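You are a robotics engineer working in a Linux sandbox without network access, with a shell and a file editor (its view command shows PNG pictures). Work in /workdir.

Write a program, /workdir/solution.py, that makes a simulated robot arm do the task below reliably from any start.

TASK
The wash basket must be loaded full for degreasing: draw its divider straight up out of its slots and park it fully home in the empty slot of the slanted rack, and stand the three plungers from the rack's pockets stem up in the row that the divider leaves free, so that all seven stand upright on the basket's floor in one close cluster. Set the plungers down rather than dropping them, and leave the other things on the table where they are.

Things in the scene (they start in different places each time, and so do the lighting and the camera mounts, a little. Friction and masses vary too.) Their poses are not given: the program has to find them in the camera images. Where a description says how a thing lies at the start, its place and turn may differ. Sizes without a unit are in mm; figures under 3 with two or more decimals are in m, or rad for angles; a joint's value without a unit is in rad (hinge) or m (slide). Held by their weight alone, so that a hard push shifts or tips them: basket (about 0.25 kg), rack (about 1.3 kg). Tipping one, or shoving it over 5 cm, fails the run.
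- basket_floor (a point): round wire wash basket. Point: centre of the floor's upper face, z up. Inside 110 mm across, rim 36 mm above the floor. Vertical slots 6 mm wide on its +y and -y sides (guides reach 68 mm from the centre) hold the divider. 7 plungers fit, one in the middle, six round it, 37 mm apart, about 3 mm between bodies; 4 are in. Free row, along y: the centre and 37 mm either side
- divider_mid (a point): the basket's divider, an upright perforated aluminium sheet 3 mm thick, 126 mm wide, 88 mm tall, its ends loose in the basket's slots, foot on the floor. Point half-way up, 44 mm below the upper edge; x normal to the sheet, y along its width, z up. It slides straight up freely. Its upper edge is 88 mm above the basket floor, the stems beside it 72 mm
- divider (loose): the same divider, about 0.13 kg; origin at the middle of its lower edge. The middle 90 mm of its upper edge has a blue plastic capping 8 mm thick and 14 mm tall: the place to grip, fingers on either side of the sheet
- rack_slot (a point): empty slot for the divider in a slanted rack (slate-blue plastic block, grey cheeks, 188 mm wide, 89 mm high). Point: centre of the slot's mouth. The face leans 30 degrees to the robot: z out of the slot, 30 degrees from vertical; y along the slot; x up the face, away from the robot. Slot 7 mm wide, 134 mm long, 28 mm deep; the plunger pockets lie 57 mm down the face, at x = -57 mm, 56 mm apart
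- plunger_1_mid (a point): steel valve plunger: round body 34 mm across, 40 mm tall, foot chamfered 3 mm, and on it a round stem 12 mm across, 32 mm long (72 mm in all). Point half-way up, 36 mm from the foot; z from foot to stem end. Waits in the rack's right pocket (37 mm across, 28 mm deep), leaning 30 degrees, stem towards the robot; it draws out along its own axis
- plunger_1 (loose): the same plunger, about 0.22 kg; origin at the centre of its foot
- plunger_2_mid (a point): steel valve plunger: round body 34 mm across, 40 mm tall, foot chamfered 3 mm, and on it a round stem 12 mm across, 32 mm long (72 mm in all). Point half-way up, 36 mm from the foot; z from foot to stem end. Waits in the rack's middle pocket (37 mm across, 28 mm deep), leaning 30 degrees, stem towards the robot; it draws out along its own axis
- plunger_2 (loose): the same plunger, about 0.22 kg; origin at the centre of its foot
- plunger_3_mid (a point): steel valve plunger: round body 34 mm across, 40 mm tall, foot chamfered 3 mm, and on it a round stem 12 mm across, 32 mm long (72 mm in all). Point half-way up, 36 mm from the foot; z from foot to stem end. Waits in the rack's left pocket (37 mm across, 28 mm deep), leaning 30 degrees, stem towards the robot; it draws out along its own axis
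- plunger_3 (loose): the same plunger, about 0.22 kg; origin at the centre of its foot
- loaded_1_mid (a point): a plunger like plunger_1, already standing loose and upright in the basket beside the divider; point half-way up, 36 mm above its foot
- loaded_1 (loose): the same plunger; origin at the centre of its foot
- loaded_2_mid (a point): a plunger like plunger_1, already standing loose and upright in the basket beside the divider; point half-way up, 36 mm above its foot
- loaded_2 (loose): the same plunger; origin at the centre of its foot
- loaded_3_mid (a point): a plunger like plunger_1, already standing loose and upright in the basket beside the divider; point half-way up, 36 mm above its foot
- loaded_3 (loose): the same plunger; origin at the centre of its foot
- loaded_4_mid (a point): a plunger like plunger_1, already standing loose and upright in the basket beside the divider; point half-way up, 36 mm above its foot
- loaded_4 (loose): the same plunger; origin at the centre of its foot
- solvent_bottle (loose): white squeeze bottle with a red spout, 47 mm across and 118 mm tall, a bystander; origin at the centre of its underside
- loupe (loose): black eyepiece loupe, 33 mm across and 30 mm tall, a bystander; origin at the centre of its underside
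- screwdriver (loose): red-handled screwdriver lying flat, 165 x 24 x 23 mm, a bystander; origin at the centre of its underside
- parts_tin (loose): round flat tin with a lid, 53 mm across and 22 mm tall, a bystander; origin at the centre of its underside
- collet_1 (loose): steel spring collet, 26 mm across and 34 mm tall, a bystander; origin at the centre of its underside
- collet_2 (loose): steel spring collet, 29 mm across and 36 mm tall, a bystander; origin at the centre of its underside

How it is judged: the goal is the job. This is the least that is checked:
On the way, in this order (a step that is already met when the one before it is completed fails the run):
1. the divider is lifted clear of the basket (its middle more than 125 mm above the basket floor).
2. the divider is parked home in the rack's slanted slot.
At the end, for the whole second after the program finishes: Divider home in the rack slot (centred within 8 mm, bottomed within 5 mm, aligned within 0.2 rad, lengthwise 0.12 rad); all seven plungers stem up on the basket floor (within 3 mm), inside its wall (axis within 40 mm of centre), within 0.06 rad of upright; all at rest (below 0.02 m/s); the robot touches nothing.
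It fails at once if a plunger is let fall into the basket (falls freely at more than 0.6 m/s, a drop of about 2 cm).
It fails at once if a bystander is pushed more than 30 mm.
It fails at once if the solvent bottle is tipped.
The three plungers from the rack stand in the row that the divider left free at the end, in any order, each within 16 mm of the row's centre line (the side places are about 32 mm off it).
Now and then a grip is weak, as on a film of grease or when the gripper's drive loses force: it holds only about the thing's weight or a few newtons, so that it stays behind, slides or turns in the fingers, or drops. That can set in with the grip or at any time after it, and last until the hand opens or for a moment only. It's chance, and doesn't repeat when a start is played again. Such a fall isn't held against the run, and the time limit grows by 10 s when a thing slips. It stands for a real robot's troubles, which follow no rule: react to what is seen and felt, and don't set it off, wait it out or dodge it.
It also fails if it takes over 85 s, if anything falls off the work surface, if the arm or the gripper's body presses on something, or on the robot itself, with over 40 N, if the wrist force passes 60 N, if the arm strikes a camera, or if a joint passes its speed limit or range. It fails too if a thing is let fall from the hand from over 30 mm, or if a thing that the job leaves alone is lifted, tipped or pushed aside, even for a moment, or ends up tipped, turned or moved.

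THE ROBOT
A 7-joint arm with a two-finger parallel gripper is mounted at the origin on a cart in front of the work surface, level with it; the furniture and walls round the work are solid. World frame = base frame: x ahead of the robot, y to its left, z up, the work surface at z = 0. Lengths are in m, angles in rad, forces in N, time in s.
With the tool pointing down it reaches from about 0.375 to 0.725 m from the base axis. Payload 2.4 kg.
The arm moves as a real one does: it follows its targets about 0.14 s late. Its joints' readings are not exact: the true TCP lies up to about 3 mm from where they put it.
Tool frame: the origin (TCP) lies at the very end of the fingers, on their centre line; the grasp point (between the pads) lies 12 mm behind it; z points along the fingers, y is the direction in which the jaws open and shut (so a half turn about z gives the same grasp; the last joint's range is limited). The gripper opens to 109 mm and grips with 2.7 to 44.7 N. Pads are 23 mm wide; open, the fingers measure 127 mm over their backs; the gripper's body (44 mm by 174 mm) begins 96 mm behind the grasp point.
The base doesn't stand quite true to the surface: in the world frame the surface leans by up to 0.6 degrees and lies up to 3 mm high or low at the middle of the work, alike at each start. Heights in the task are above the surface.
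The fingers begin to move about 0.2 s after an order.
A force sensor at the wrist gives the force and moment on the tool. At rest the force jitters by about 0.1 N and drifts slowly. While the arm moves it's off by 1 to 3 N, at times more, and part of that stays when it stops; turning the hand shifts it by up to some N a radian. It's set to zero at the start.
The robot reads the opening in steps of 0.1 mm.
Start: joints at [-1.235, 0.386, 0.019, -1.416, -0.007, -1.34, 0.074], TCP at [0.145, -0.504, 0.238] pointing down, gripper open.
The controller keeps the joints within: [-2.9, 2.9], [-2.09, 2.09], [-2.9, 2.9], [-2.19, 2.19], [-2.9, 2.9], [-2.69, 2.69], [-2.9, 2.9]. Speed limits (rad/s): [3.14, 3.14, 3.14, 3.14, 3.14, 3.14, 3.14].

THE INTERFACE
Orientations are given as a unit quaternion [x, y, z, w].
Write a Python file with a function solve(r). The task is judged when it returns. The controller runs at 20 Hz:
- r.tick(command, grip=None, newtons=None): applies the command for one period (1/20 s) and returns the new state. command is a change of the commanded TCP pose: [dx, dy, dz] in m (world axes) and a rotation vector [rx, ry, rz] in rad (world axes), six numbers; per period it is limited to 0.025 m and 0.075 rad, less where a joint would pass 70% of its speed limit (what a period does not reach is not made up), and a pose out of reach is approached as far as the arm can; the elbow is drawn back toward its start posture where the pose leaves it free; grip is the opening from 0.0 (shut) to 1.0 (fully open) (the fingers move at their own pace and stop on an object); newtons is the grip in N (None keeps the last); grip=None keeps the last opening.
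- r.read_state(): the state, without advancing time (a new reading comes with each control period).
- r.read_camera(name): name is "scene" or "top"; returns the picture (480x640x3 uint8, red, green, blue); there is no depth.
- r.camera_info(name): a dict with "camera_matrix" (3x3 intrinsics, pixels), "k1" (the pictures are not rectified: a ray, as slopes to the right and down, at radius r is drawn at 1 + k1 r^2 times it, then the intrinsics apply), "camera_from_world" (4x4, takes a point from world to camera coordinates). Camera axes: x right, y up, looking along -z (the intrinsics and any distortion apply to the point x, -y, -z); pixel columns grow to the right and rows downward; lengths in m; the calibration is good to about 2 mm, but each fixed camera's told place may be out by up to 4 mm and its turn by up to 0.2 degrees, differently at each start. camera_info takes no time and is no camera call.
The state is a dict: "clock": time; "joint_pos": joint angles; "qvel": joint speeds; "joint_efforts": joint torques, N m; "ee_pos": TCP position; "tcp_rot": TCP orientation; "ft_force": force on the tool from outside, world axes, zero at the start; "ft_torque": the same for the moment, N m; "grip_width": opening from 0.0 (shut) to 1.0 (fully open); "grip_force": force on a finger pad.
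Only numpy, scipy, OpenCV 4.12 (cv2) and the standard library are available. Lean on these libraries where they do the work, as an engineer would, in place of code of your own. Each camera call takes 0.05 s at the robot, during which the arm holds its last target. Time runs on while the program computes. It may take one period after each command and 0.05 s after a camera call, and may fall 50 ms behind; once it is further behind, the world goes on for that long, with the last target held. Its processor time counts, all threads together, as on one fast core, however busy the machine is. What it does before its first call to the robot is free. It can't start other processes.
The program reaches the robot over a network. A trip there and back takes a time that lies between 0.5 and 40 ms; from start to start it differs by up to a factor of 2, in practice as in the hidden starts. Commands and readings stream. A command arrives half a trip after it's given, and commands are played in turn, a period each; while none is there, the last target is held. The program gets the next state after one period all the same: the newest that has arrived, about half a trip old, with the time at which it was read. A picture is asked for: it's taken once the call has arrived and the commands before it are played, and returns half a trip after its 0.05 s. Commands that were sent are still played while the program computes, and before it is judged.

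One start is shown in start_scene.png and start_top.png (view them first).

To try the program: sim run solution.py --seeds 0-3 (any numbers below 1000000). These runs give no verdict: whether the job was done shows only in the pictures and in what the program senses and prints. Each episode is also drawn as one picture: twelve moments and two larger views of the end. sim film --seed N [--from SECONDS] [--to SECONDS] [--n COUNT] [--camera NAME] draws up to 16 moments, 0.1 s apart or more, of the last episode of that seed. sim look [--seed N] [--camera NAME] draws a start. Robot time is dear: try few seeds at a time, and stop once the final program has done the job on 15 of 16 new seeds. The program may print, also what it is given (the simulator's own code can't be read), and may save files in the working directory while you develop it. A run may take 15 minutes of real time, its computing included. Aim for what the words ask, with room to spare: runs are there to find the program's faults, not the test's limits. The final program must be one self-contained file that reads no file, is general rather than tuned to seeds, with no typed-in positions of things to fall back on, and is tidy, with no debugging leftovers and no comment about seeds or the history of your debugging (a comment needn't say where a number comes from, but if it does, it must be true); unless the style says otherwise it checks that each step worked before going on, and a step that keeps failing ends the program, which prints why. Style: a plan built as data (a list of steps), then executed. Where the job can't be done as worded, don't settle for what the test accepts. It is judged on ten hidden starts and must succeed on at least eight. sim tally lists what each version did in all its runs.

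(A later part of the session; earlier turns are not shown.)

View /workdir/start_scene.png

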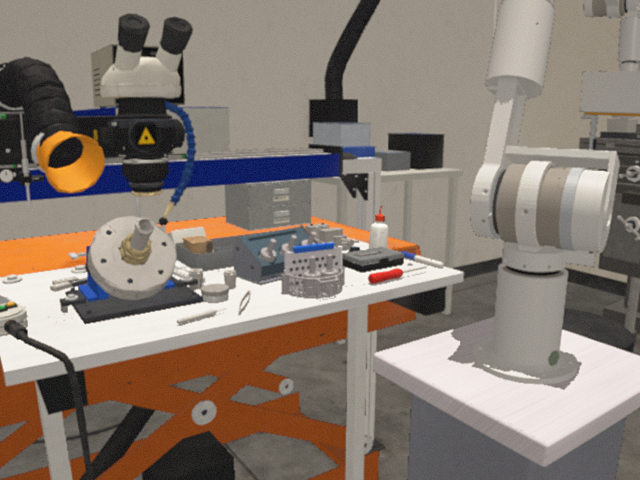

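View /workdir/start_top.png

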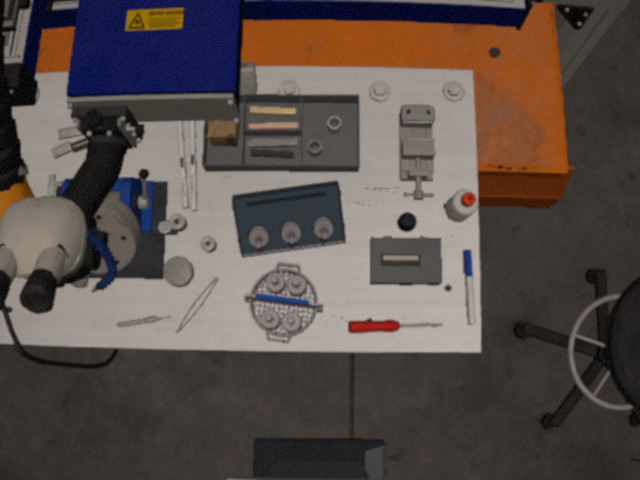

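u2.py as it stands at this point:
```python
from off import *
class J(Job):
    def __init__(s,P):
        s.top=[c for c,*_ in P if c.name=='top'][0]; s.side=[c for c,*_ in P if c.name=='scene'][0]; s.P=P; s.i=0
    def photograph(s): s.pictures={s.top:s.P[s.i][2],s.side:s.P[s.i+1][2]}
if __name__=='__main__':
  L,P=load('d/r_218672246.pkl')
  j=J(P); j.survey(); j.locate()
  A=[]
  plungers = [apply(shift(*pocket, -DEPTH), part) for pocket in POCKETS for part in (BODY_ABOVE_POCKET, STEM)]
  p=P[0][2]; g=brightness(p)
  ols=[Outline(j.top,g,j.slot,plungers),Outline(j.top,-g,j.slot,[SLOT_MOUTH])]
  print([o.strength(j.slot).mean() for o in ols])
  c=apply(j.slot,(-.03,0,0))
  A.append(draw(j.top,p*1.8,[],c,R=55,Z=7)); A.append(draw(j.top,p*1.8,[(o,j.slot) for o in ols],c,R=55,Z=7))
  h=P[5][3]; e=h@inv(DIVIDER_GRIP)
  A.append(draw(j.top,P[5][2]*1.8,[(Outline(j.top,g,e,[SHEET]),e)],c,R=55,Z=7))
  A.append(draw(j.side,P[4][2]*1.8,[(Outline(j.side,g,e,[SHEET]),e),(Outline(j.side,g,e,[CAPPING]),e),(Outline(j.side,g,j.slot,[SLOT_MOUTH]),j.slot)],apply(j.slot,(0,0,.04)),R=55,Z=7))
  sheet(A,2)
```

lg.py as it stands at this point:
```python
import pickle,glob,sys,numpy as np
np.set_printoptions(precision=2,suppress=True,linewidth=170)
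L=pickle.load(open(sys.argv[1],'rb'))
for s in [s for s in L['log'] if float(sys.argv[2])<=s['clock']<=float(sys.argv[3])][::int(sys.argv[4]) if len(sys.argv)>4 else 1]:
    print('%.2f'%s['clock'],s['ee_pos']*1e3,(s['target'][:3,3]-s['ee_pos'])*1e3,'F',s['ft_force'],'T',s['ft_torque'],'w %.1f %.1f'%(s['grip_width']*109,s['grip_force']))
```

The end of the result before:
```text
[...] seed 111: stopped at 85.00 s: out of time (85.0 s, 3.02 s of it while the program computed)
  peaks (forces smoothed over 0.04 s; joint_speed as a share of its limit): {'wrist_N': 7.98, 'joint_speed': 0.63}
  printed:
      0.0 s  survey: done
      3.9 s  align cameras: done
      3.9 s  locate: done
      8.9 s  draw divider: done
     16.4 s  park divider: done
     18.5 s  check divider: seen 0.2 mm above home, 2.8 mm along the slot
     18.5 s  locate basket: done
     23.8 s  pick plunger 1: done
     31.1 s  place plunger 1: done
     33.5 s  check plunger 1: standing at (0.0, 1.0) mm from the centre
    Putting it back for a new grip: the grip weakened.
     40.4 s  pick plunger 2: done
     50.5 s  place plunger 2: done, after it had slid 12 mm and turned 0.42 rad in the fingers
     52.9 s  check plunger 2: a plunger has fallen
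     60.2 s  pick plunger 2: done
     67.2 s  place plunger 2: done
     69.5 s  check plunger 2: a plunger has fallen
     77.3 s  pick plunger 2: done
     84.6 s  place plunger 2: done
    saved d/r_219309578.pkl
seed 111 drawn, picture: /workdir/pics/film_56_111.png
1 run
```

```bash
cd /workdir && cat > u13.py <<'E'
from u2 import *
L,P=load(sys.argv[1])
j=J(P); j.survey(); j.locate(); A=[]
for i in range(len(P)-1):
    c,s,p,h=P[i]
    if c.name=='top' and i>4 and h[1,3]<-0.15:
        j.i=i; j.photograph(); j.locate_basket(); M=list(j.match_plungers(ROW+LOADED))
        print(i,round(s['clock'],1),j.basket[:2,3]*1e3,round(heading(j.basket),3),[(round(l,2),(f*1e3).round(1).tolist()) for _,l,f in M])
        A.append(draw(j.top,p*1.6,[],j.basket[:3,3],R=45,Z=5)); A.append(draw(j.side,P[i+1][2]*1.4,[],j.basket[:3,3]+(0,0,.03),R=45,Z=5))
sheet(A[::2]+A[1::2],len(A)//2)
E
python3 u13.py d/r_219309578.pkl; python3 lg.py d/r_219309578.pkl 11.5 16.5 3
```

View /workdir/d/t.png

```text
6 18.7 [448.84  16.89] 0.133 [(0.12, [-3.5, 6.0]), (0.11, [-3.0, 30.0]), (0.14, [4.5, -38.0]), (0.36, [-32.5, -18.0]), (0.36, [-32.5, 18.0]), (0.53, [30.5, -19.0]), (0.41, [33.0, 17.5])]
9 33.7 [447.36  19.16] 0.107 [(0.69, [0.0, 1.0]), (0.13, [-5.0, 40.5]), (0.09, [6.0, -36.0]), (0.35, [-31.5, -19.0]), (0.51, [-33.5, 18.0]), (0.55, [32.0, -17.5]), (0.34, [32.0, 18.5])]
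12 53.0 [447.11  16.93] 0.142 [(0.44, [0.5, -6.0]), (0.07, [2.0, 30.0]), (0.09, [-6.0, -37.0]), (0.21, [-34.5, -16.5]), (0.48, [-35.5, 18.5]), (0.33, [35.0, -18.0]), (0.33, [35.0, 18.5])]
15 69.7 [446.94  16.99] 0.148 [(0.43, [0.5, -6.0]), (0.17, [-3.5, 33.5]), (0.06, [2.5, -31.5]), (0.27, [-32.5, -16.0]), (0.47, [-35.0, 18.5]), (0.35, [34.5, -18.5]), (0.3, [29.5, 16.0])]
11.51 [620.25  36.58 123.96] [ 1.54 -0.81 -1.07] F [-0.09 -0.47 -1.49] T [0.08 0.46 0.02] w 7.0 42.0
11.66 [621.56  36.28 122.92] [ 0.24 -0.52 -0.02] F [-0.34 -0.55 -0.8 ] T [ 0.08  0.45 -0.  ] w 7.0 42.0
11.81 [621.86  35.28 122.97] [-0.07  0.48 -0.07] F [-0.48 -0.33 -0.76] T [0.08 0.43 0.01] w 7.0 42.0
11.96 [621.92  34.78 122.97] [-0.13  0.98 -0.08] F [-0.33 -0.48 -0.99] T [0.08 0.44 0.  ] w 7.0 42.0
12.11 [621.93  35.2  122.95] [-0.14  0.57 -0.06] F [-0.55 -0.34 -0.89] T [0.07 0.44 0.01] w 7.0 42.0
12.26 [622.06  35.56 122.74] [ 0.46  0.09 -1.11] F [-0.43  0.02 -0.83] T [0.08 0.45 0.01] w 7.0 42.0
12.41 [622.83  35.67 121.25] [ 0.77 -0.19 -1.52] F [-0.62 -0.23 -0.95] T [ 0.07  0.44 -0.  ] w 7.0 42.0
12.56 [623.85  35.88 119.37] [ 0.84 -0.59 -1.55] F [-0.31 -0.68 -0.87] T [ 0.09  0.45 -0.  ] w 7.0 42.0
12.71 [624.86  35.92 118.3 ] [-0.33  0.07 -0.13] F [-6.39  1.28  7.33] T [0.24 0.78 0.07] w 7.0 42.0
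12.86 [624.82  35.97 118.36] [-0.3   0.02 -0.19] F [-2.77  0.25  1.95] T [0.12 0.57 0.02] w 7.0 42.0
13.01 [624.42  35.92 118.37] [-1.38  0.31  2.41] F [-0.82 -0.1  -0.61] T [0.08 0.43 0.01] w 7.0 42.0
13.16 [623.59  35.86 118.56] [ 1.53 -0.63  3.49] F [-0.76  0.39 -0.76] T [ 0.06  0.46 -0.  ] w 7.0 42.0
13.31 [624.85  35.75 120.74] [ 0.28 -0.53  1.31] F [-0.1   0.05 -0.75] T [ 0.07  0.44 -0.  ] w 7.0 42.0
13.46 [625.08  35.93 121.49] [ 0.05 -0.7   0.56] F [-0.3   0.02 -1.03] T [0.07 0.45 0.01] w 7.0 42.0
13.61 [625.17  36.05 121.74] [-0.04 -0.82  0.31] F [-0.21  0.26 -0.98] T [0.09 0.45 0.  ] w 7.0 42.0
13.76 [625.22  35.29 121.98] [-0.09 -0.07  0.07] F [-0.09  0.12 -1.32] T [ 0.08  0.46 -0.  ] w 7.0 42.0
13.91 [625.42  34.92 122.26] [ 0.76  0.13 -2.07] F [-0.28  0.04 -1.01] T [0.06 0.47 0.  ] w 7.0 42.0
14.06 [626.68  35.43 121.73] [ 0.56 -0.54 -3.4 ] F [-0.47  0.08 -0.91] T [0.08 0.44 0.  ] w 7.0 42.0
14.21 [627.56  35.39 119.03] [ 0.74 -0.68 -2.55] F [-0.15  0.05 -0.93] T [ 0.07  0.45 -0.  ] w 7.0 42.0
14.36 [628.57  35.07 116.57] [ 0.79 -0.53 -1.94] F [-0.28  0.13 -0.76] T [ 0.08  0.44 -0.  ] w 7.0 42.0
14.51 [630.16  34.41 113.75] [ 1.72 -0.28 -3.55] F [-0.28  0.03 -1.45] T [0.08 0.45 0.02] w 7.0 42.0
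14.66 [632.43  33.07 109.67] [ 1.97  0.65 -3.88] F [-0.17  0.15 -0.91] T [ 0.07  0.44 -0.  ] w 7.0 42.0
14.81 [634.92  32.96 105.18] [ 1.99  0.36 -3.81] F [ 0.12 -0.24 -0.38] T [0.08 0.45 0.01] w 7.0 42.0
14.96 [637.15  32.99 100.97] [ 1.09  0.11 -1.94] F [ 0.15 -0.34 -1.23] T [0.08 0.45 0.  ] w 7.0 42.0
15.11 [638.38  33.01  98.96] [ 0.6  -0.03 -1.22] F [-0.01  0.12 -0.73] T [0.07 0.45 0.01] w 7.0 42.0
15.26 [639.21  33.22  97.55] [ 0.52 -0.36 -1.11] F [-0.19 -0.31 -1.  ] T [ 0.08  0.46 -0.01] w 7.0 42.0
15.41 [639.95  33.42  96.16] [ 0.51 -0.68 -1.02] F [-0.37 -0.18 -0.96] T [0.08 0.45 0.01] w 7.0 42.0
15.56 [640.64  33.49  95.33] [-0.22  0.03 -0.08] F [-4.24  0.25  4.07] T [0.12 0.64 0.01] w 7.0 42.0
15.71 [640.65  33.46  95.35] [-0.22  0.05 -0.11] F [-3.35  0.98  2.58] T [0.26 0.66 0.1 ] w 7.0 42.0
15.86 [640.75  33.14  95.5 ] [-0.57  0.41  0.17] F [-0.91  0.19 -0.06] T [0.15 0.45 0.05] w 7.0 42.0
16.01 [640.68  33.04  95.67] [-0.5   0.52  0.  ] F [-0.24  0.12  0.04] T [0.07 0.38 0.  ] w 10.2 0.2
16.16 [640.56  33.25  95.8 ] [-0.38  0.31 -0.13] F [-0.77 -0.04 -0.42] T [0.06 0.36 0.01] w 27.5 0.1
16.31 [640.56  33.52  95.96] [-0.38  0.03 -0.28] F [-0.54 -0.12  0.  ] T [0.04 0.32 0.01] w 29.9 0.0
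16.46 [640.1   33.59  95.79] [-1.77  0.27  3.14] F [-0.78 -0.34 -0.23] T [ 0.06  0.31 -0.01] w 30.0 0.0
```

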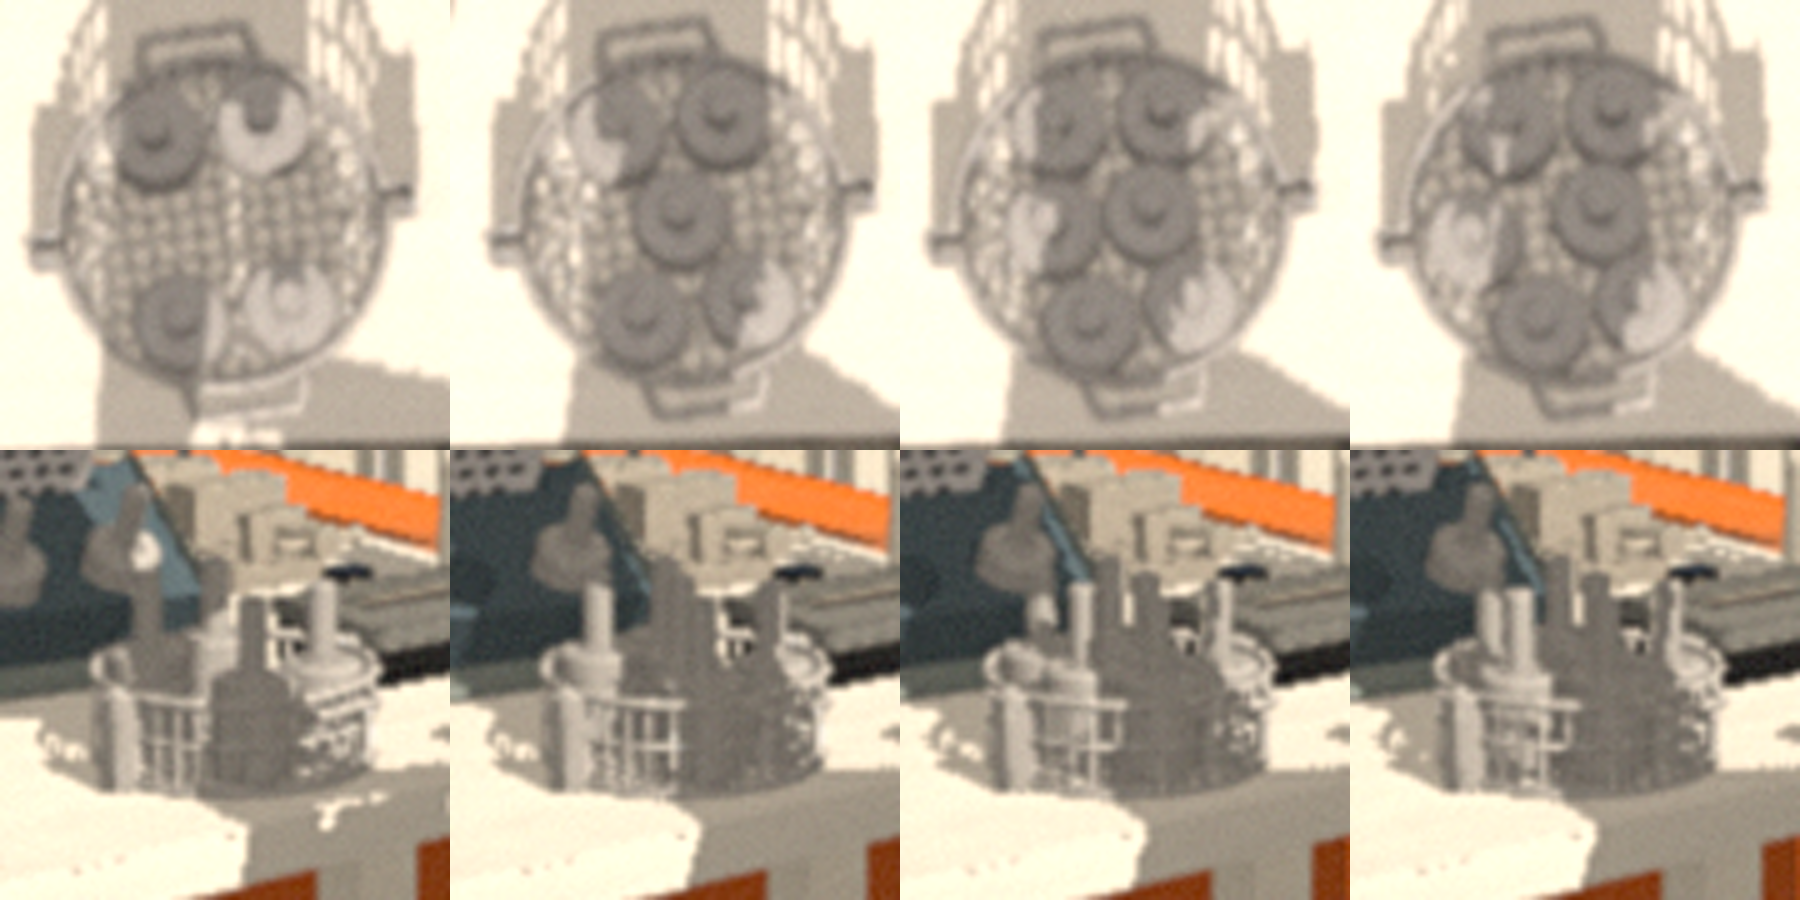

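```bash
cd /workdir && cat > u14.py <<'E'
from u2 import *
class A_: pass
L,P=load(sys.argv[1])
j=J(P); j.survey(); j.locate(); A=[];B=[];C=[]; j.arm=A_(); j.stem_angle=STEM_ANGLE
for i in range(6,len(P)):
    c,s,p,h=P[i]
    if c.name=='scene' and h[1,3]<-0.15: bg=p
    elif c.name=='scene' and s['grip_width']*109>10:
        j.pictures={j.side:bg}; j.arm.pose=h; j.side.picture=lambda *a:p
        f=j.see_held_plunger(); e=h@inv(plunger_grip(STEM_ANGLE)); print(i,s['clock'],s['grip_force'],s['ft_torque'],(inv(e)@f)[:3,3]*1e3,rotation_between(e,f))
        im=change(p,bg); o=Outline(j.side,im,e,[BODY]); ce=apply(e,(0,0,.03))
        A.append(draw(j.side,p*1.4,[],ce,R=36,Z=6)); B.append(draw(j.side,np.dstack([im*2.5]*3),[(o,f)],ce,R=36,Z=6)); C.append(draw(j.side,bg*1.4,[(o,e)],ce,R=36,Z=6))
sheet(A+B+C,len(A))
E
python3 u14.py d/r_219309578.pkl; python3 lg.py d/r_219309578.pkl 37 51 3
```

View /workdir/d/t.png

```text
8 26.7333 41.999252401292324 [-0.38  0.07  0.  ] [ 1.57  0.   -0.  ] [0. 0. 0.]
11 43.3583 41.99850453995168 [-0.38  0.07 -0.  ] [-29.29  -0.    -6.83] [ 0.41 -0.07 -0.  ]
14 62.6417 41.98076952248812 [-0.15  0.03  0.  ] [-5.08  0.    0.21] [ 0.09 -0.02 -0.  ]
17 80.2833 41.99595741927624 [-0.24  0.06  0.  ] [-6.54  0.    0.08] [ 0.2  -0.03 -0.  ]
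37.01 [591.67  95.45  73.38] [ 0.76 -0.36 -6.59] F [-0.04  0.68  0.26] T [ 0.01  0.11 -0.01] w 28.0 0.0
37.16 [592.6   95.19  66.62] [ 0.36 -0.19 -2.9 ] F [-0.41 -0.17 -0.12] T [ 0.02  0.12 -0.  ] w 28.0 0.0
37.31 [592.98  95.1   64.22] [-0.02 -0.1  -0.49] F [-0.57  0.19  0.11] T [0.02 0.12 0.01] w 28.0 0.0
37.46 [592.72  95.01  63.67] [ 0.24 -0.01  0.06] F [-0.2   0.08  0.14] T [ 0.01  0.12 -0.  ] w 28.0 0.0
37.61 [592.27  94.89  63.32] [0.69 0.11 0.41] F [-0.19 -0.07  0.15] T [ 0.03  0.11 -0.  ] w 28.0 0.0
37.76 [591.93  94.8   63.06] [1.03 0.2  0.66] F [-0.36 -0.03  0.3 ] T [0.01 0.12 0.  ] w 28.0 0.0
37.91 [592.46  94.94  63.4 ] [0.5  0.06 0.33] F [-0.32  0.05  0.11] T [ 0.02  0.12 -0.  ] w 28.0 0.0
38.06 [592.8   95.02  63.59] [ 0.17 -0.02  0.14] F [-0.26 -0.13  0.57] T [0.02 0.11 0.01] w 18.9 0.0
38.21 [592.84  94.48  63.61] [0.12 0.52 0.11] F [-0.77 -0.13  0.7 ] T [ 0.02  0.22 -0.  ] w 11.1 42.0
38.36 [592.82  94.43  63.71] [ 0.03  0.08 -0.02] F [ 0.36 -0.17 -1.22] T [-0.02  0.06 -0.01] w 11.5 18.3
38.51 [592.82  94.34  63.77] [ 0.03  0.17 -0.07] F [-0.12 -0.27 -0.88] T [-0.   0.1 -0. ] w 11.5 17.7
38.66 [592.91  94.42  63.87] [-0.06  0.09 -0.17] F [-0.84 -0.07  0.29] T [ 0.02  0.11 -0.01] w 14.6 0.0
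38.81 [592.92  95.49  63.97] [-0.07 -0.98 -0.27] F [-0.51  0.12  0.08] T [ 0.02  0.12 -0.01] w 27.1 0.0
38.96 [592.87  95.23  63.84] [-0.03 -0.72 -0.14] F [-0.53 -0.06  0.15] T [ 0.01  0.11 -0.  ] w 28.0 0.0
39.11 [593.04  95.16  63.8 ] [-0.08 -0.16 -0.07] F [-0.62  0.02  0.3 ] T [0.01 0.11 0.  ] w 28.0 0.0
39.26 [593.13  95.17  63.77] [-0.17 -0.17 -0.05] F [-0.38  0.04  0.1 ] T [ 0.01  0.12 -0.01] w 28.0 0.0
39.41 [593.15  95.11  63.77] [-0.19 -0.11 -0.04] F [-0.44 -0.01  0.33] T [ 0.02  0.11 -0.01] w 28.0 0.0
39.56 [593.07  94.85  63.79] [-0.11  0.15 -0.06] F [-1.15 -1.18  0.79] T [-0.26  0.18 -0.05] w 12.1 0.7
39.71 [593.07  94.47  63.77] [-0.39  0.57  0.45] F [-0.38 -0.49  0.33] T [-0.06  0.17 -0.01] w 11.1 42.0
39.86 [592.87  94.28  63.8 ] [-2.73  1.18  4.87] F [ 1.01 -0.16 -2.16] T [ 0.01 -0.07  0.01] w 11.1 42.0
40.01 [589.91  93.94  69.03] [-4.85  2.34  8.55] F [ 0.4  -0.7  -2.26] T [-0.01  0.07  0.  ] w 11.1 42.0
40.16 [584.41  95.86  78.93] [-4.99  1.33  8.54] F [ 0.57 -0.24 -2.33] T [-0.04  0.14 -0.01] w 11.1 42.0
40.31 [578.99  97.37  88.13] [-2.95  0.37  5.29] F [-0.49 -0.45 -2.23] T [ 0.03  0.28 -0.01] w 11.1 42.0
40.46 [575.56 100.75  93.37] [-0.41 -2.89  3.83] F [ 0.43  0.81 -1.92] T [0.03 0.22 0.01] w 11.1 42.0
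40.61 [571.64  99.27 100.01] [ 0.13 -2.43 17.57] F [-0.58 -0.59 -2.68] T [0.06 0.22 0.01] w 11.1 42.0
40.76 [564.36  97.16 122.25] [-18.33  -8.05  25.64] F [-0.17  2.23 -4.24] T [0.06 0.03 0.01] w 11.1 42.0
40.91 [536.57  87.51 146.63] [-35.09 -11.81  13.51] F [ 0.85  0.56 -2.65] T [ 0.   -0.06  0.  ] w 11.1 42.0
41.06 [495.46  73.99 157.33] [-33.71 -10.23   3.2 ] F [-0.47 -0.05 -0.96] T [-0.07 -0.14  0.  ] w 11.1 42.0
41.21 [462.62  61.42 159.03] [-20.68  -3.62  -0.16] F [-0.11 -0.45 -1.68] T [-0.17 -0.22  0.01] w 11.1 42.0
41.36 [445.68  57.16 159.07] [-5.85  0.02 -0.43] F [ 0.18 -0.4  -1.99] T [-0.18 -0.26  0.02] w 11.1 42.0
41.51 [441.01  59.11 158.4 ] [-0.81 -1.74  0.24] F [-0.82  0.38 -2.16] T [-0.17 -0.29  0.02] w 11.1 42.0
41.66 [440.64  61.07 158.18] [ 0.16 -3.39  0.45] F [ 0.72 -0.41 -1.93] T [-0.21 -0.32 -0.  ] w 11.1 42.0
41.81 [441.04  59.19 158.06] [ 0.39 -1.18  0.58] F [ 0.2  -0.22 -2.05] T [-0.25 -0.27 -0.01] w 11.1 42.0
41.96 [441.62  58.87 158.09] [ 0.44 -0.52  0.55] F [ 0.44 -0.94 -2.86] T [-0.31 -0.22  0.  ] w 11.1 42.0
42.11 [442.27  58.54 158.14] [0.43 0.13 0.5 ] F [ 0.87 -0.05 -2.08] T [-0.36 -0.15 -0.01] w 11.1 42.0
42.26 [442.99  57.62 158.18] [0.34 1.38 0.45] F [ 0.19 -0.22 -2.62] T [-0.36 -0.09 -0.01] w 11.1 42.0
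42.41 [443.55  57.31 158.29] [0.32 1.98 0.34] F [ 0.78 -0.06 -1.36] T [-0.38 -0.    0.  ] w 11.1 42.0
42.56 [443.78  58.2  158.47] [0.36 1.23 0.17] F [-0.81 -0.78 -1.41] T [-0.39  0.06  0.  ] w 11.1 42.0
42.71 [443.73  59.73 158.61] [ 0.44 -0.29  0.03] F [-0.09 -0.15 -2.01] T [-0.39  0.09  0.01] w 11.1 42.0
42.86 [444.05  60.16 158.63] [ 0.13 -0.72  0.01] F [-0.28 -0.37 -2.11] T [-0.38  0.08  0.  ] w 11.1 42.0
43.01 [444.14  60.23 158.6 ] [ 0.03 -0.79  0.04] F [-0.37 -0.4  -1.91] T [-0.37  0.08  0.  ] w 11.1 42.0
43.16 [444.21  59.8  158.61] [-0.04 -0.35  0.02] F [-0.18 -0.35 -2.13] T [-0.37  0.07  0.01] w 11.1 42.0
43.51 [444.24  58.7  158.49] [-0.11  0.49 -0.21] F [ 0.15 -0.24 -2.41] T [-0.34  0.07 -0.  ] w 11.1 42.0
43.66 [442.22  53.07 156.5 ] [1.73 5.11 0.32] F [-0.48 -1.69 -1.99] T [-0.46  0.13  0.01] w 11.1 42.0
43.81 [441.06  56.32 155.48] [ 2.61  0.26 -0.96] F [-0.41 -0.73 -0.97] T [-0.18  0.03 -0.01] w 11.1 42.0
43.96 [439.59  59.06 153.79] [ 3.9  -3.48 -0.72] F [-0.16  0.92 -2.26] T [ 0.18  0.01 -0.01] w 11.1 42.0
44.11 [441.52  58.57 152.87] [ 1.92 -3.24 -1.45] F [ 0.06 -0.08 -1.93] T [ 0.1  -0.06  0.01] w 11.1 42.0
44.26 [442.99  56.72 149.94] [  0.46  -1.39 -10.01] F [ 0.13  0.25 -1.76] T [0.1  0.03 0.01] w 11.1 42.0
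44.41 [444.28  55.81 136.14] [ -0.83  -0.48 -16.65] F [ 0.33 -0.34 -2.75] T [ 0.12 -0.01  0.01] w 11.1 42.0
44.56 [443.76  56.18 118.51] [ -0.31  -0.85 -10.53] F [-0.4  -0.66 -2.84] T [ 0.12 -0.01 -0.  ] w 11.1 42.0
44.71 [444.02  56.45 109.4 ] [-0.57 -1.12 -2.7 ] F [-0.13 -0.1  -2.52] T [ 0.26 -0.04  0.01] w 11.1 42.0
44.86 [443.48  55.81 107.12] [-0.03 -0.48 -0.42] F [-0.4   0.   -1.75] T [ 0.23  0.02 -0.01] w 11.1 42.0
45.01 [443.49  55.55 106.62] [-0.05 -0.22  0.08] F [-0.29 -0.03 -1.71] T [ 0.22  0.03 -0.01] w 11.1 42.0
45.16 [443.42  55.42 106.23] [ 0.03 -0.09  0.47] F [-0.47 -0.06 -2.08] T [ 0.22  0.02 -0.01] w 11.1 42.0
45.31 [443.32  55.34 105.88] [ 0.12 -0.01  0.82] F [-0.4  -0.07 -2.19] T [ 0.21  0.02 -0.02] w 11.1 42.0
45.46 [443.27  55.32 105.78] [0.17 0.01 0.93] F [-0.34 -0.25 -2.14] T [0.22 0.01 0.  ] w 11.1 42.0
45.61 [443.39  55.34 106.19] [ 0.06 -0.01 -0.22] F [-0.45 -0.26 -2.25] T [ 0.22  0.03 -0.  ] w 11.1 42.0
45.76 [443.55  55.41 105.49] [-0.1  -0.08 -1.72] F [-0.06 -0.2  -2.52] T [ 0.22  0.05 -0.01] w 11.1 42.0
45.91 [443.78  55.5  104.39] [-0.33 -0.17 -2.82] F [ 0.09 -0.06 -2.55] T [ 0.22  0.04 -0.01] w 11.1 42.0
46.06 [443.85  55.53 102.33] [-0.4  -0.2  -2.96] F [ 0.28 -0.2  -2.14] T [ 0.23  0.05 -0.01] w 11.1 42.0
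46.21 [443.69  55.5   99.57] [-0.24 -0.17 -2.4 ] F [-0.17  0.22 -2.35] T [ 0.23  0.04 -0.01] w 11.1 42.0
46.36 [443.6   55.46  96.99] [-0.16 -0.13 -2.99] F [ 0.16 -0.17 -1.75] T [ 0.24  0.05 -0.01] w 11.1 42.0
46.51 [443.57  55.45  92.98] [-0.13 -0.12 -4.1 ] F [-0.06 -0.35 -2.01] T [ 0.24  0.05 -0.02] w 11.1 42.0
46.66 [443.51  55.45  87.97] [-0.06 -0.12 -4.2 ] F [ 0.06  0.78 -2.05] T [ 0.24  0.06 -0.02] w 11.1 42.0
46.81 [445.74  55.89  84.21] [-1.02 -0.21  1.11] F [2.11 1.61 2.05] T [ 0.27 -0.5   0.12] w 11.1 42.0
46.96 [445.14  55.29  84.29] [-0.42  0.39  1.03] F [2.14 0.22 1.92] T [ 0.17 -0.61  0.08] w 11.1 42.0
47.11 [444.1   55.23  84.77] [0.61 0.45 3.55] F [ 2.47 -0.51  0.09] T [ 0.15 -0.54  0.07] w 11.1 42.0
47.26 [442.91  55.3   85.95] [2.99 0.59 2.37] F [-0.02 -0.79 -2.18] T [ 0.13 -0.02  0.  ] w 11.1 42.0
47.41 [444.28  55.54  87.04] [1.62 0.35 1.29] F [-0.14 -0.69 -2.29] T [ 0.13 -0.03  0.02] w 11.1 42.0
47.56 [445.08  55.75  87.78] [0.82 0.14 0.54] F [-0.18 -0.56 -1.89] T [ 0.14 -0.02  0.  ] w 11.1 42.0
47.71 [445.42  55.84  88.12] [0.48 0.05 0.2 ] F [-0.15 -0.51 -2.3 ] T [ 0.14 -0.01 -0.  ] w 11.1 42.0
47.86 [445.71  55.92  88.27] [ 0.18 -0.03  0.05] F [-0.19 -0.58 -2.09] T [ 0.13 -0.01  0.  ] w 11.1 42.0
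48.01 [446.    55.98  88.33] [-0.1  -0.09 -1.68] F [-0.26 -0.66 -2.15] T [0.12 0.   0.01] w 11.1 42.0
48.16 [448.24  56.54  87.69] [-2.34 -0.65 -6.03] F [ 0.54 -0.45 -1.52] T [ 0.12 -0.05  0.02] w 11.1 42.0
48.31 [447.35  56.48  82.47] [-1.45 -0.59 -5.79] F [-0.89  1.5   4.66] T [0.32 0.02 0.01] w 11.1 42.0
48.46 [447.96  57.19  81.94] [-0.61 -0.71  0.53] F [0.91 0.72 3.1 ] T [ 0.25 -0.18  0.04] w 11.1 42.0
48.61 [447.4   56.72  82.38] [-0.04 -0.24  2.34] F [ 1.54  0.38 -0.57] T [ 0.26 -0.31  0.04] w 11.1 42.0
48.76 [446.53  56.14  83.14] [0.82 0.34 2.33] F [ 0.66 -0.26 -1.9 ] T [ 0.17 -0.22  0.03] w 11.1 42.0
48.91 [446.05  55.97  83.96] [1.3  0.5  1.51] F [ 0.11 -0.49 -2.29] T [ 0.13 -0.01 -0.  ] w 11.1 42.0
49.06 [446.6   56.19  84.72] [0.75 0.29 0.75] F [ 0.04 -0.39 -2.39] T [ 0.12 -0.03  0.01] w 11.1 42.0
49.21 [446.96  56.37  85.18] [0.39 0.11 0.29] F [-0.36 -0.55 -2.13] T [ 0.12 -0.02  0.  ] w 11.1 42.0
49.36 [447.12  56.46  85.38] [0.23 0.02 0.09] F [-0.24 -0.42 -2.12] T [ 0.13 -0.02 -0.  ] w 11.1 42.0
49.51 [447.32  56.52  85.44] [ 0.03 -0.05 -1.67] F [-0.44 -0.64 -2.11] T [0.12 0.   0.01] w 11.1 42.0
49.66 [449.73  57.13  84.81] [-2.38 -0.65 -6.16] F [-0.28 -0.58 -1.95] T [ 0.13 -0.08  0.01] w 11.1 42.0
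49.81 [450.04  57.88  80.93] [-0.71 -0.63  0.69] F [-0.62  3.1   9.48] T [ 0.41  0.13 -0.01] w 11.1 42.0
49.96 [449.66  57.68  81.49] [-0.33 -0.44  0.13] F [ 0.86  0.35 -0.21] T [ 0.22 -0.18  0.03] w 11.1 42.0
50.11 [448.72  57.28  81.79] [ 0.62 -0.04  0.33] F [ 0.17  0.16 -1.38] T [ 0.2  -0.06  0.02] w 11.1 42.0
50.26 [448.79  56.96  82.  ] [0.55 0.28 0.12] F [-0.54  0.11  0.52] T [ 0.09  0.04 -0.  ] w 14.3 0.2
50.41 [449.33  56.87  82.18] [ 0.01  0.37 -0.06] F [-0.2  -0.44  0.31] T [ 0.07  0.01 -0.  ] w 20.7 0.0
50.56 [449.34  57.08  82.14] [0.01 0.25 1.23] F [-0.17 -0.36  0.09] T [ 0.05 -0.01  0.01] w 21.0 0.0
50.71 [448.8   57.22  84.5 ] [ 0.68  0.85 10.09] F [-0.19 -0.57  0.29] T [0.06 0.   0.  ] w 21.0 0.0
50.86 [449.39  57.54  98.23] [ 0.32  1.84 16.32] F [-0.18 -1.02  0.88] T [0.04 0.   0.01] w 23.9 0.0
```

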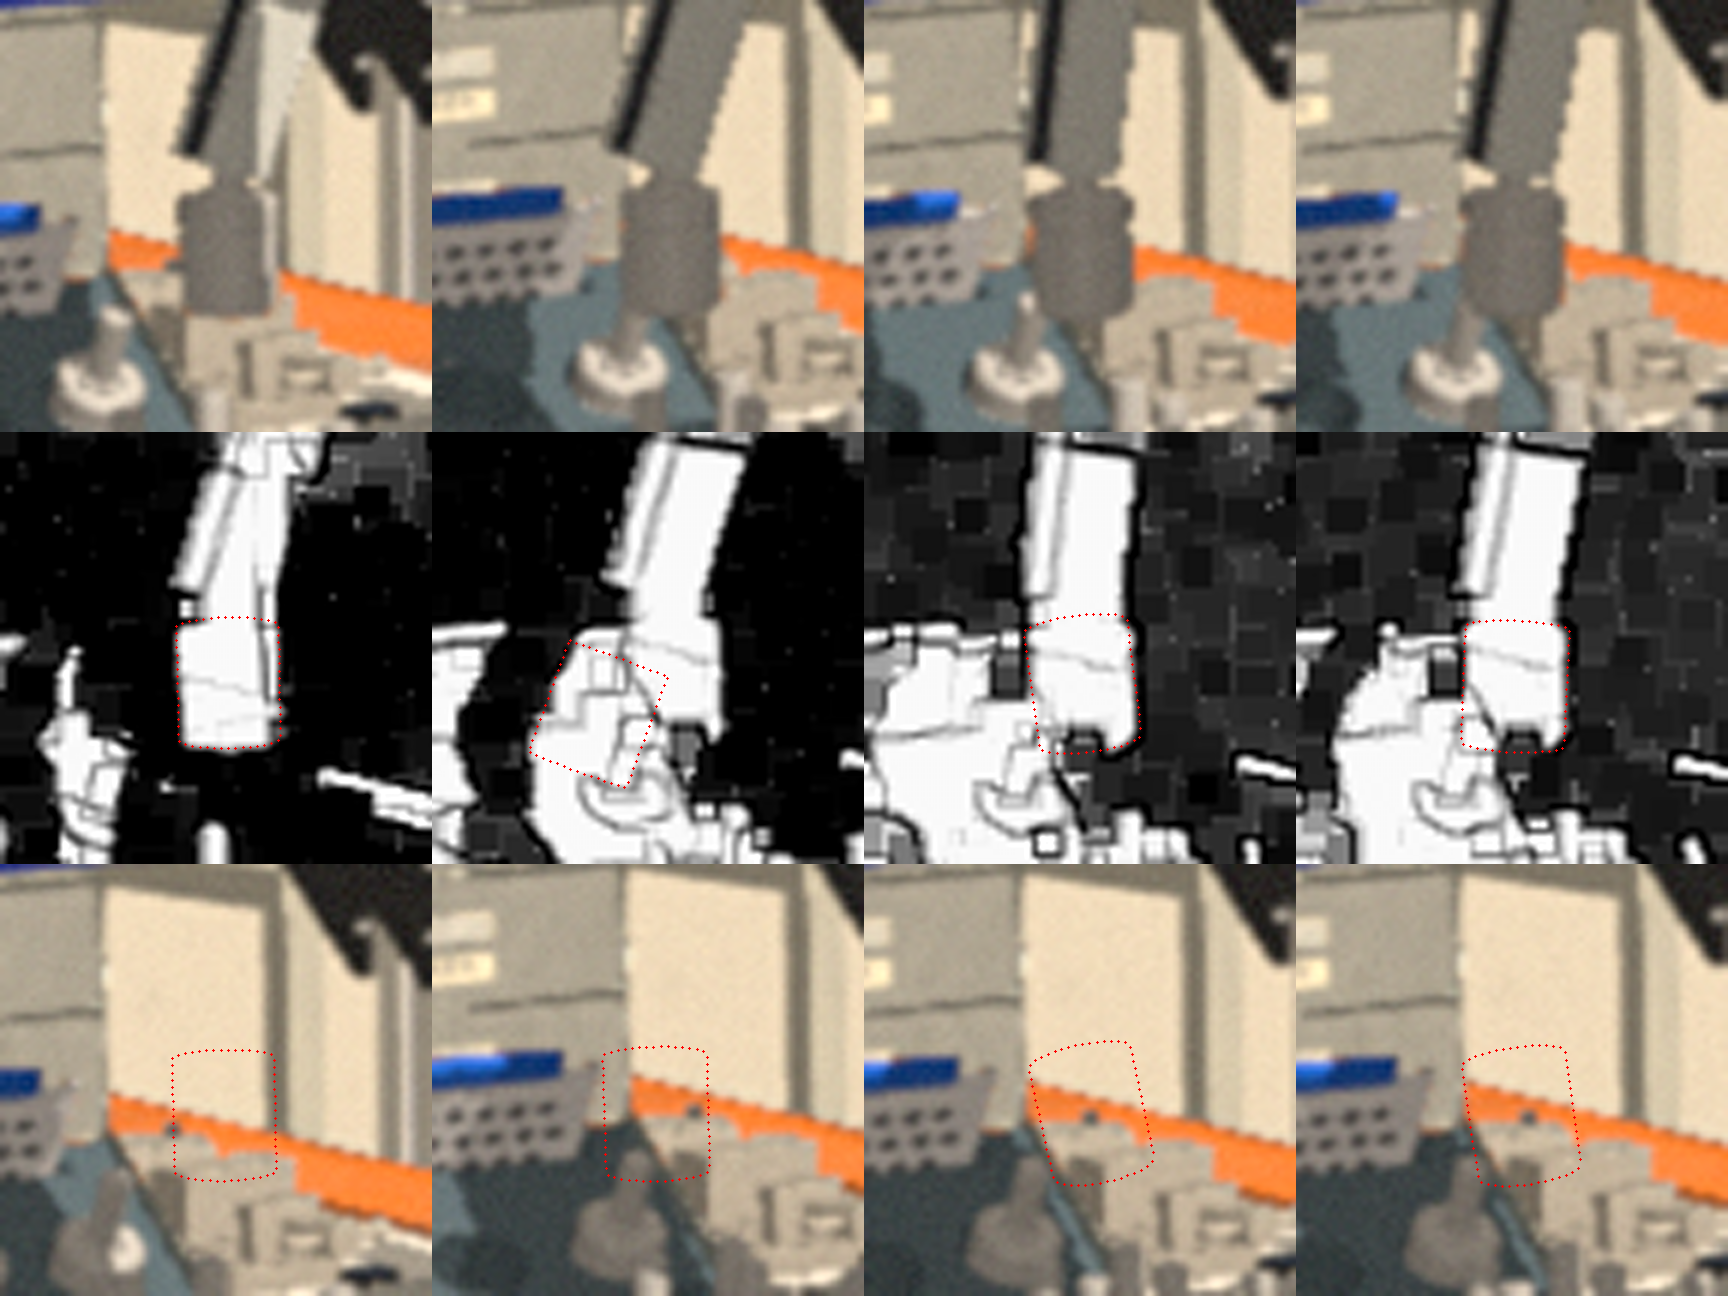

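```bash
cd /workdir && cat > u15.py <<'E'
from u2 import *
H=[]
for f in sorted(glob.glob('d/old/r_*')+glob.glob('d/r_*'),key=lambda f:f[-13:]):
    if f[-13:-4]<'215637009': continue
    L,P=load(f)
    for i in range(6,len(P)):
        c,s,p,h=P[i]
        if c.name=='scene' and h[1,3]<-0.15: bg=p
        elif c.name=='scene' and 10<s['grip_width']*109<14:
            ang=np.arccos(-h[2,2]); c.robot=None
            H.append(dict(f=f[-13:-4],c=c,p=p,bg=bg,h=h,ang=ang))
pickle.dump(H,open('d/held.pkl','wb')); A=[]
for k,d in enumerate(H):
    e=d['h']@inv(plunger_grip(STEM_ANGLE)); e=d['h']@inv(plunger_grip(max((d['ang'],-d['ang']),key=lambda a:(d['h']@inv(plunger_grip(a)))[2,2]))); d['e']=e
    a=draw(d['c'],d['p']*1.2,[(Outline(d['c'],d['p'],e,[BODY]),e)],apply(e,(0,0,.03)),R=26,Z=4); cv2.putText(a,str(k),(2,14),0,.5,(255,0,0),2); A.append(a)
pickle.dump(H,open('d/held.pkl','wb')); sheet(A,9)
E
python3 u15.py
```

View /workdir/d/t.png

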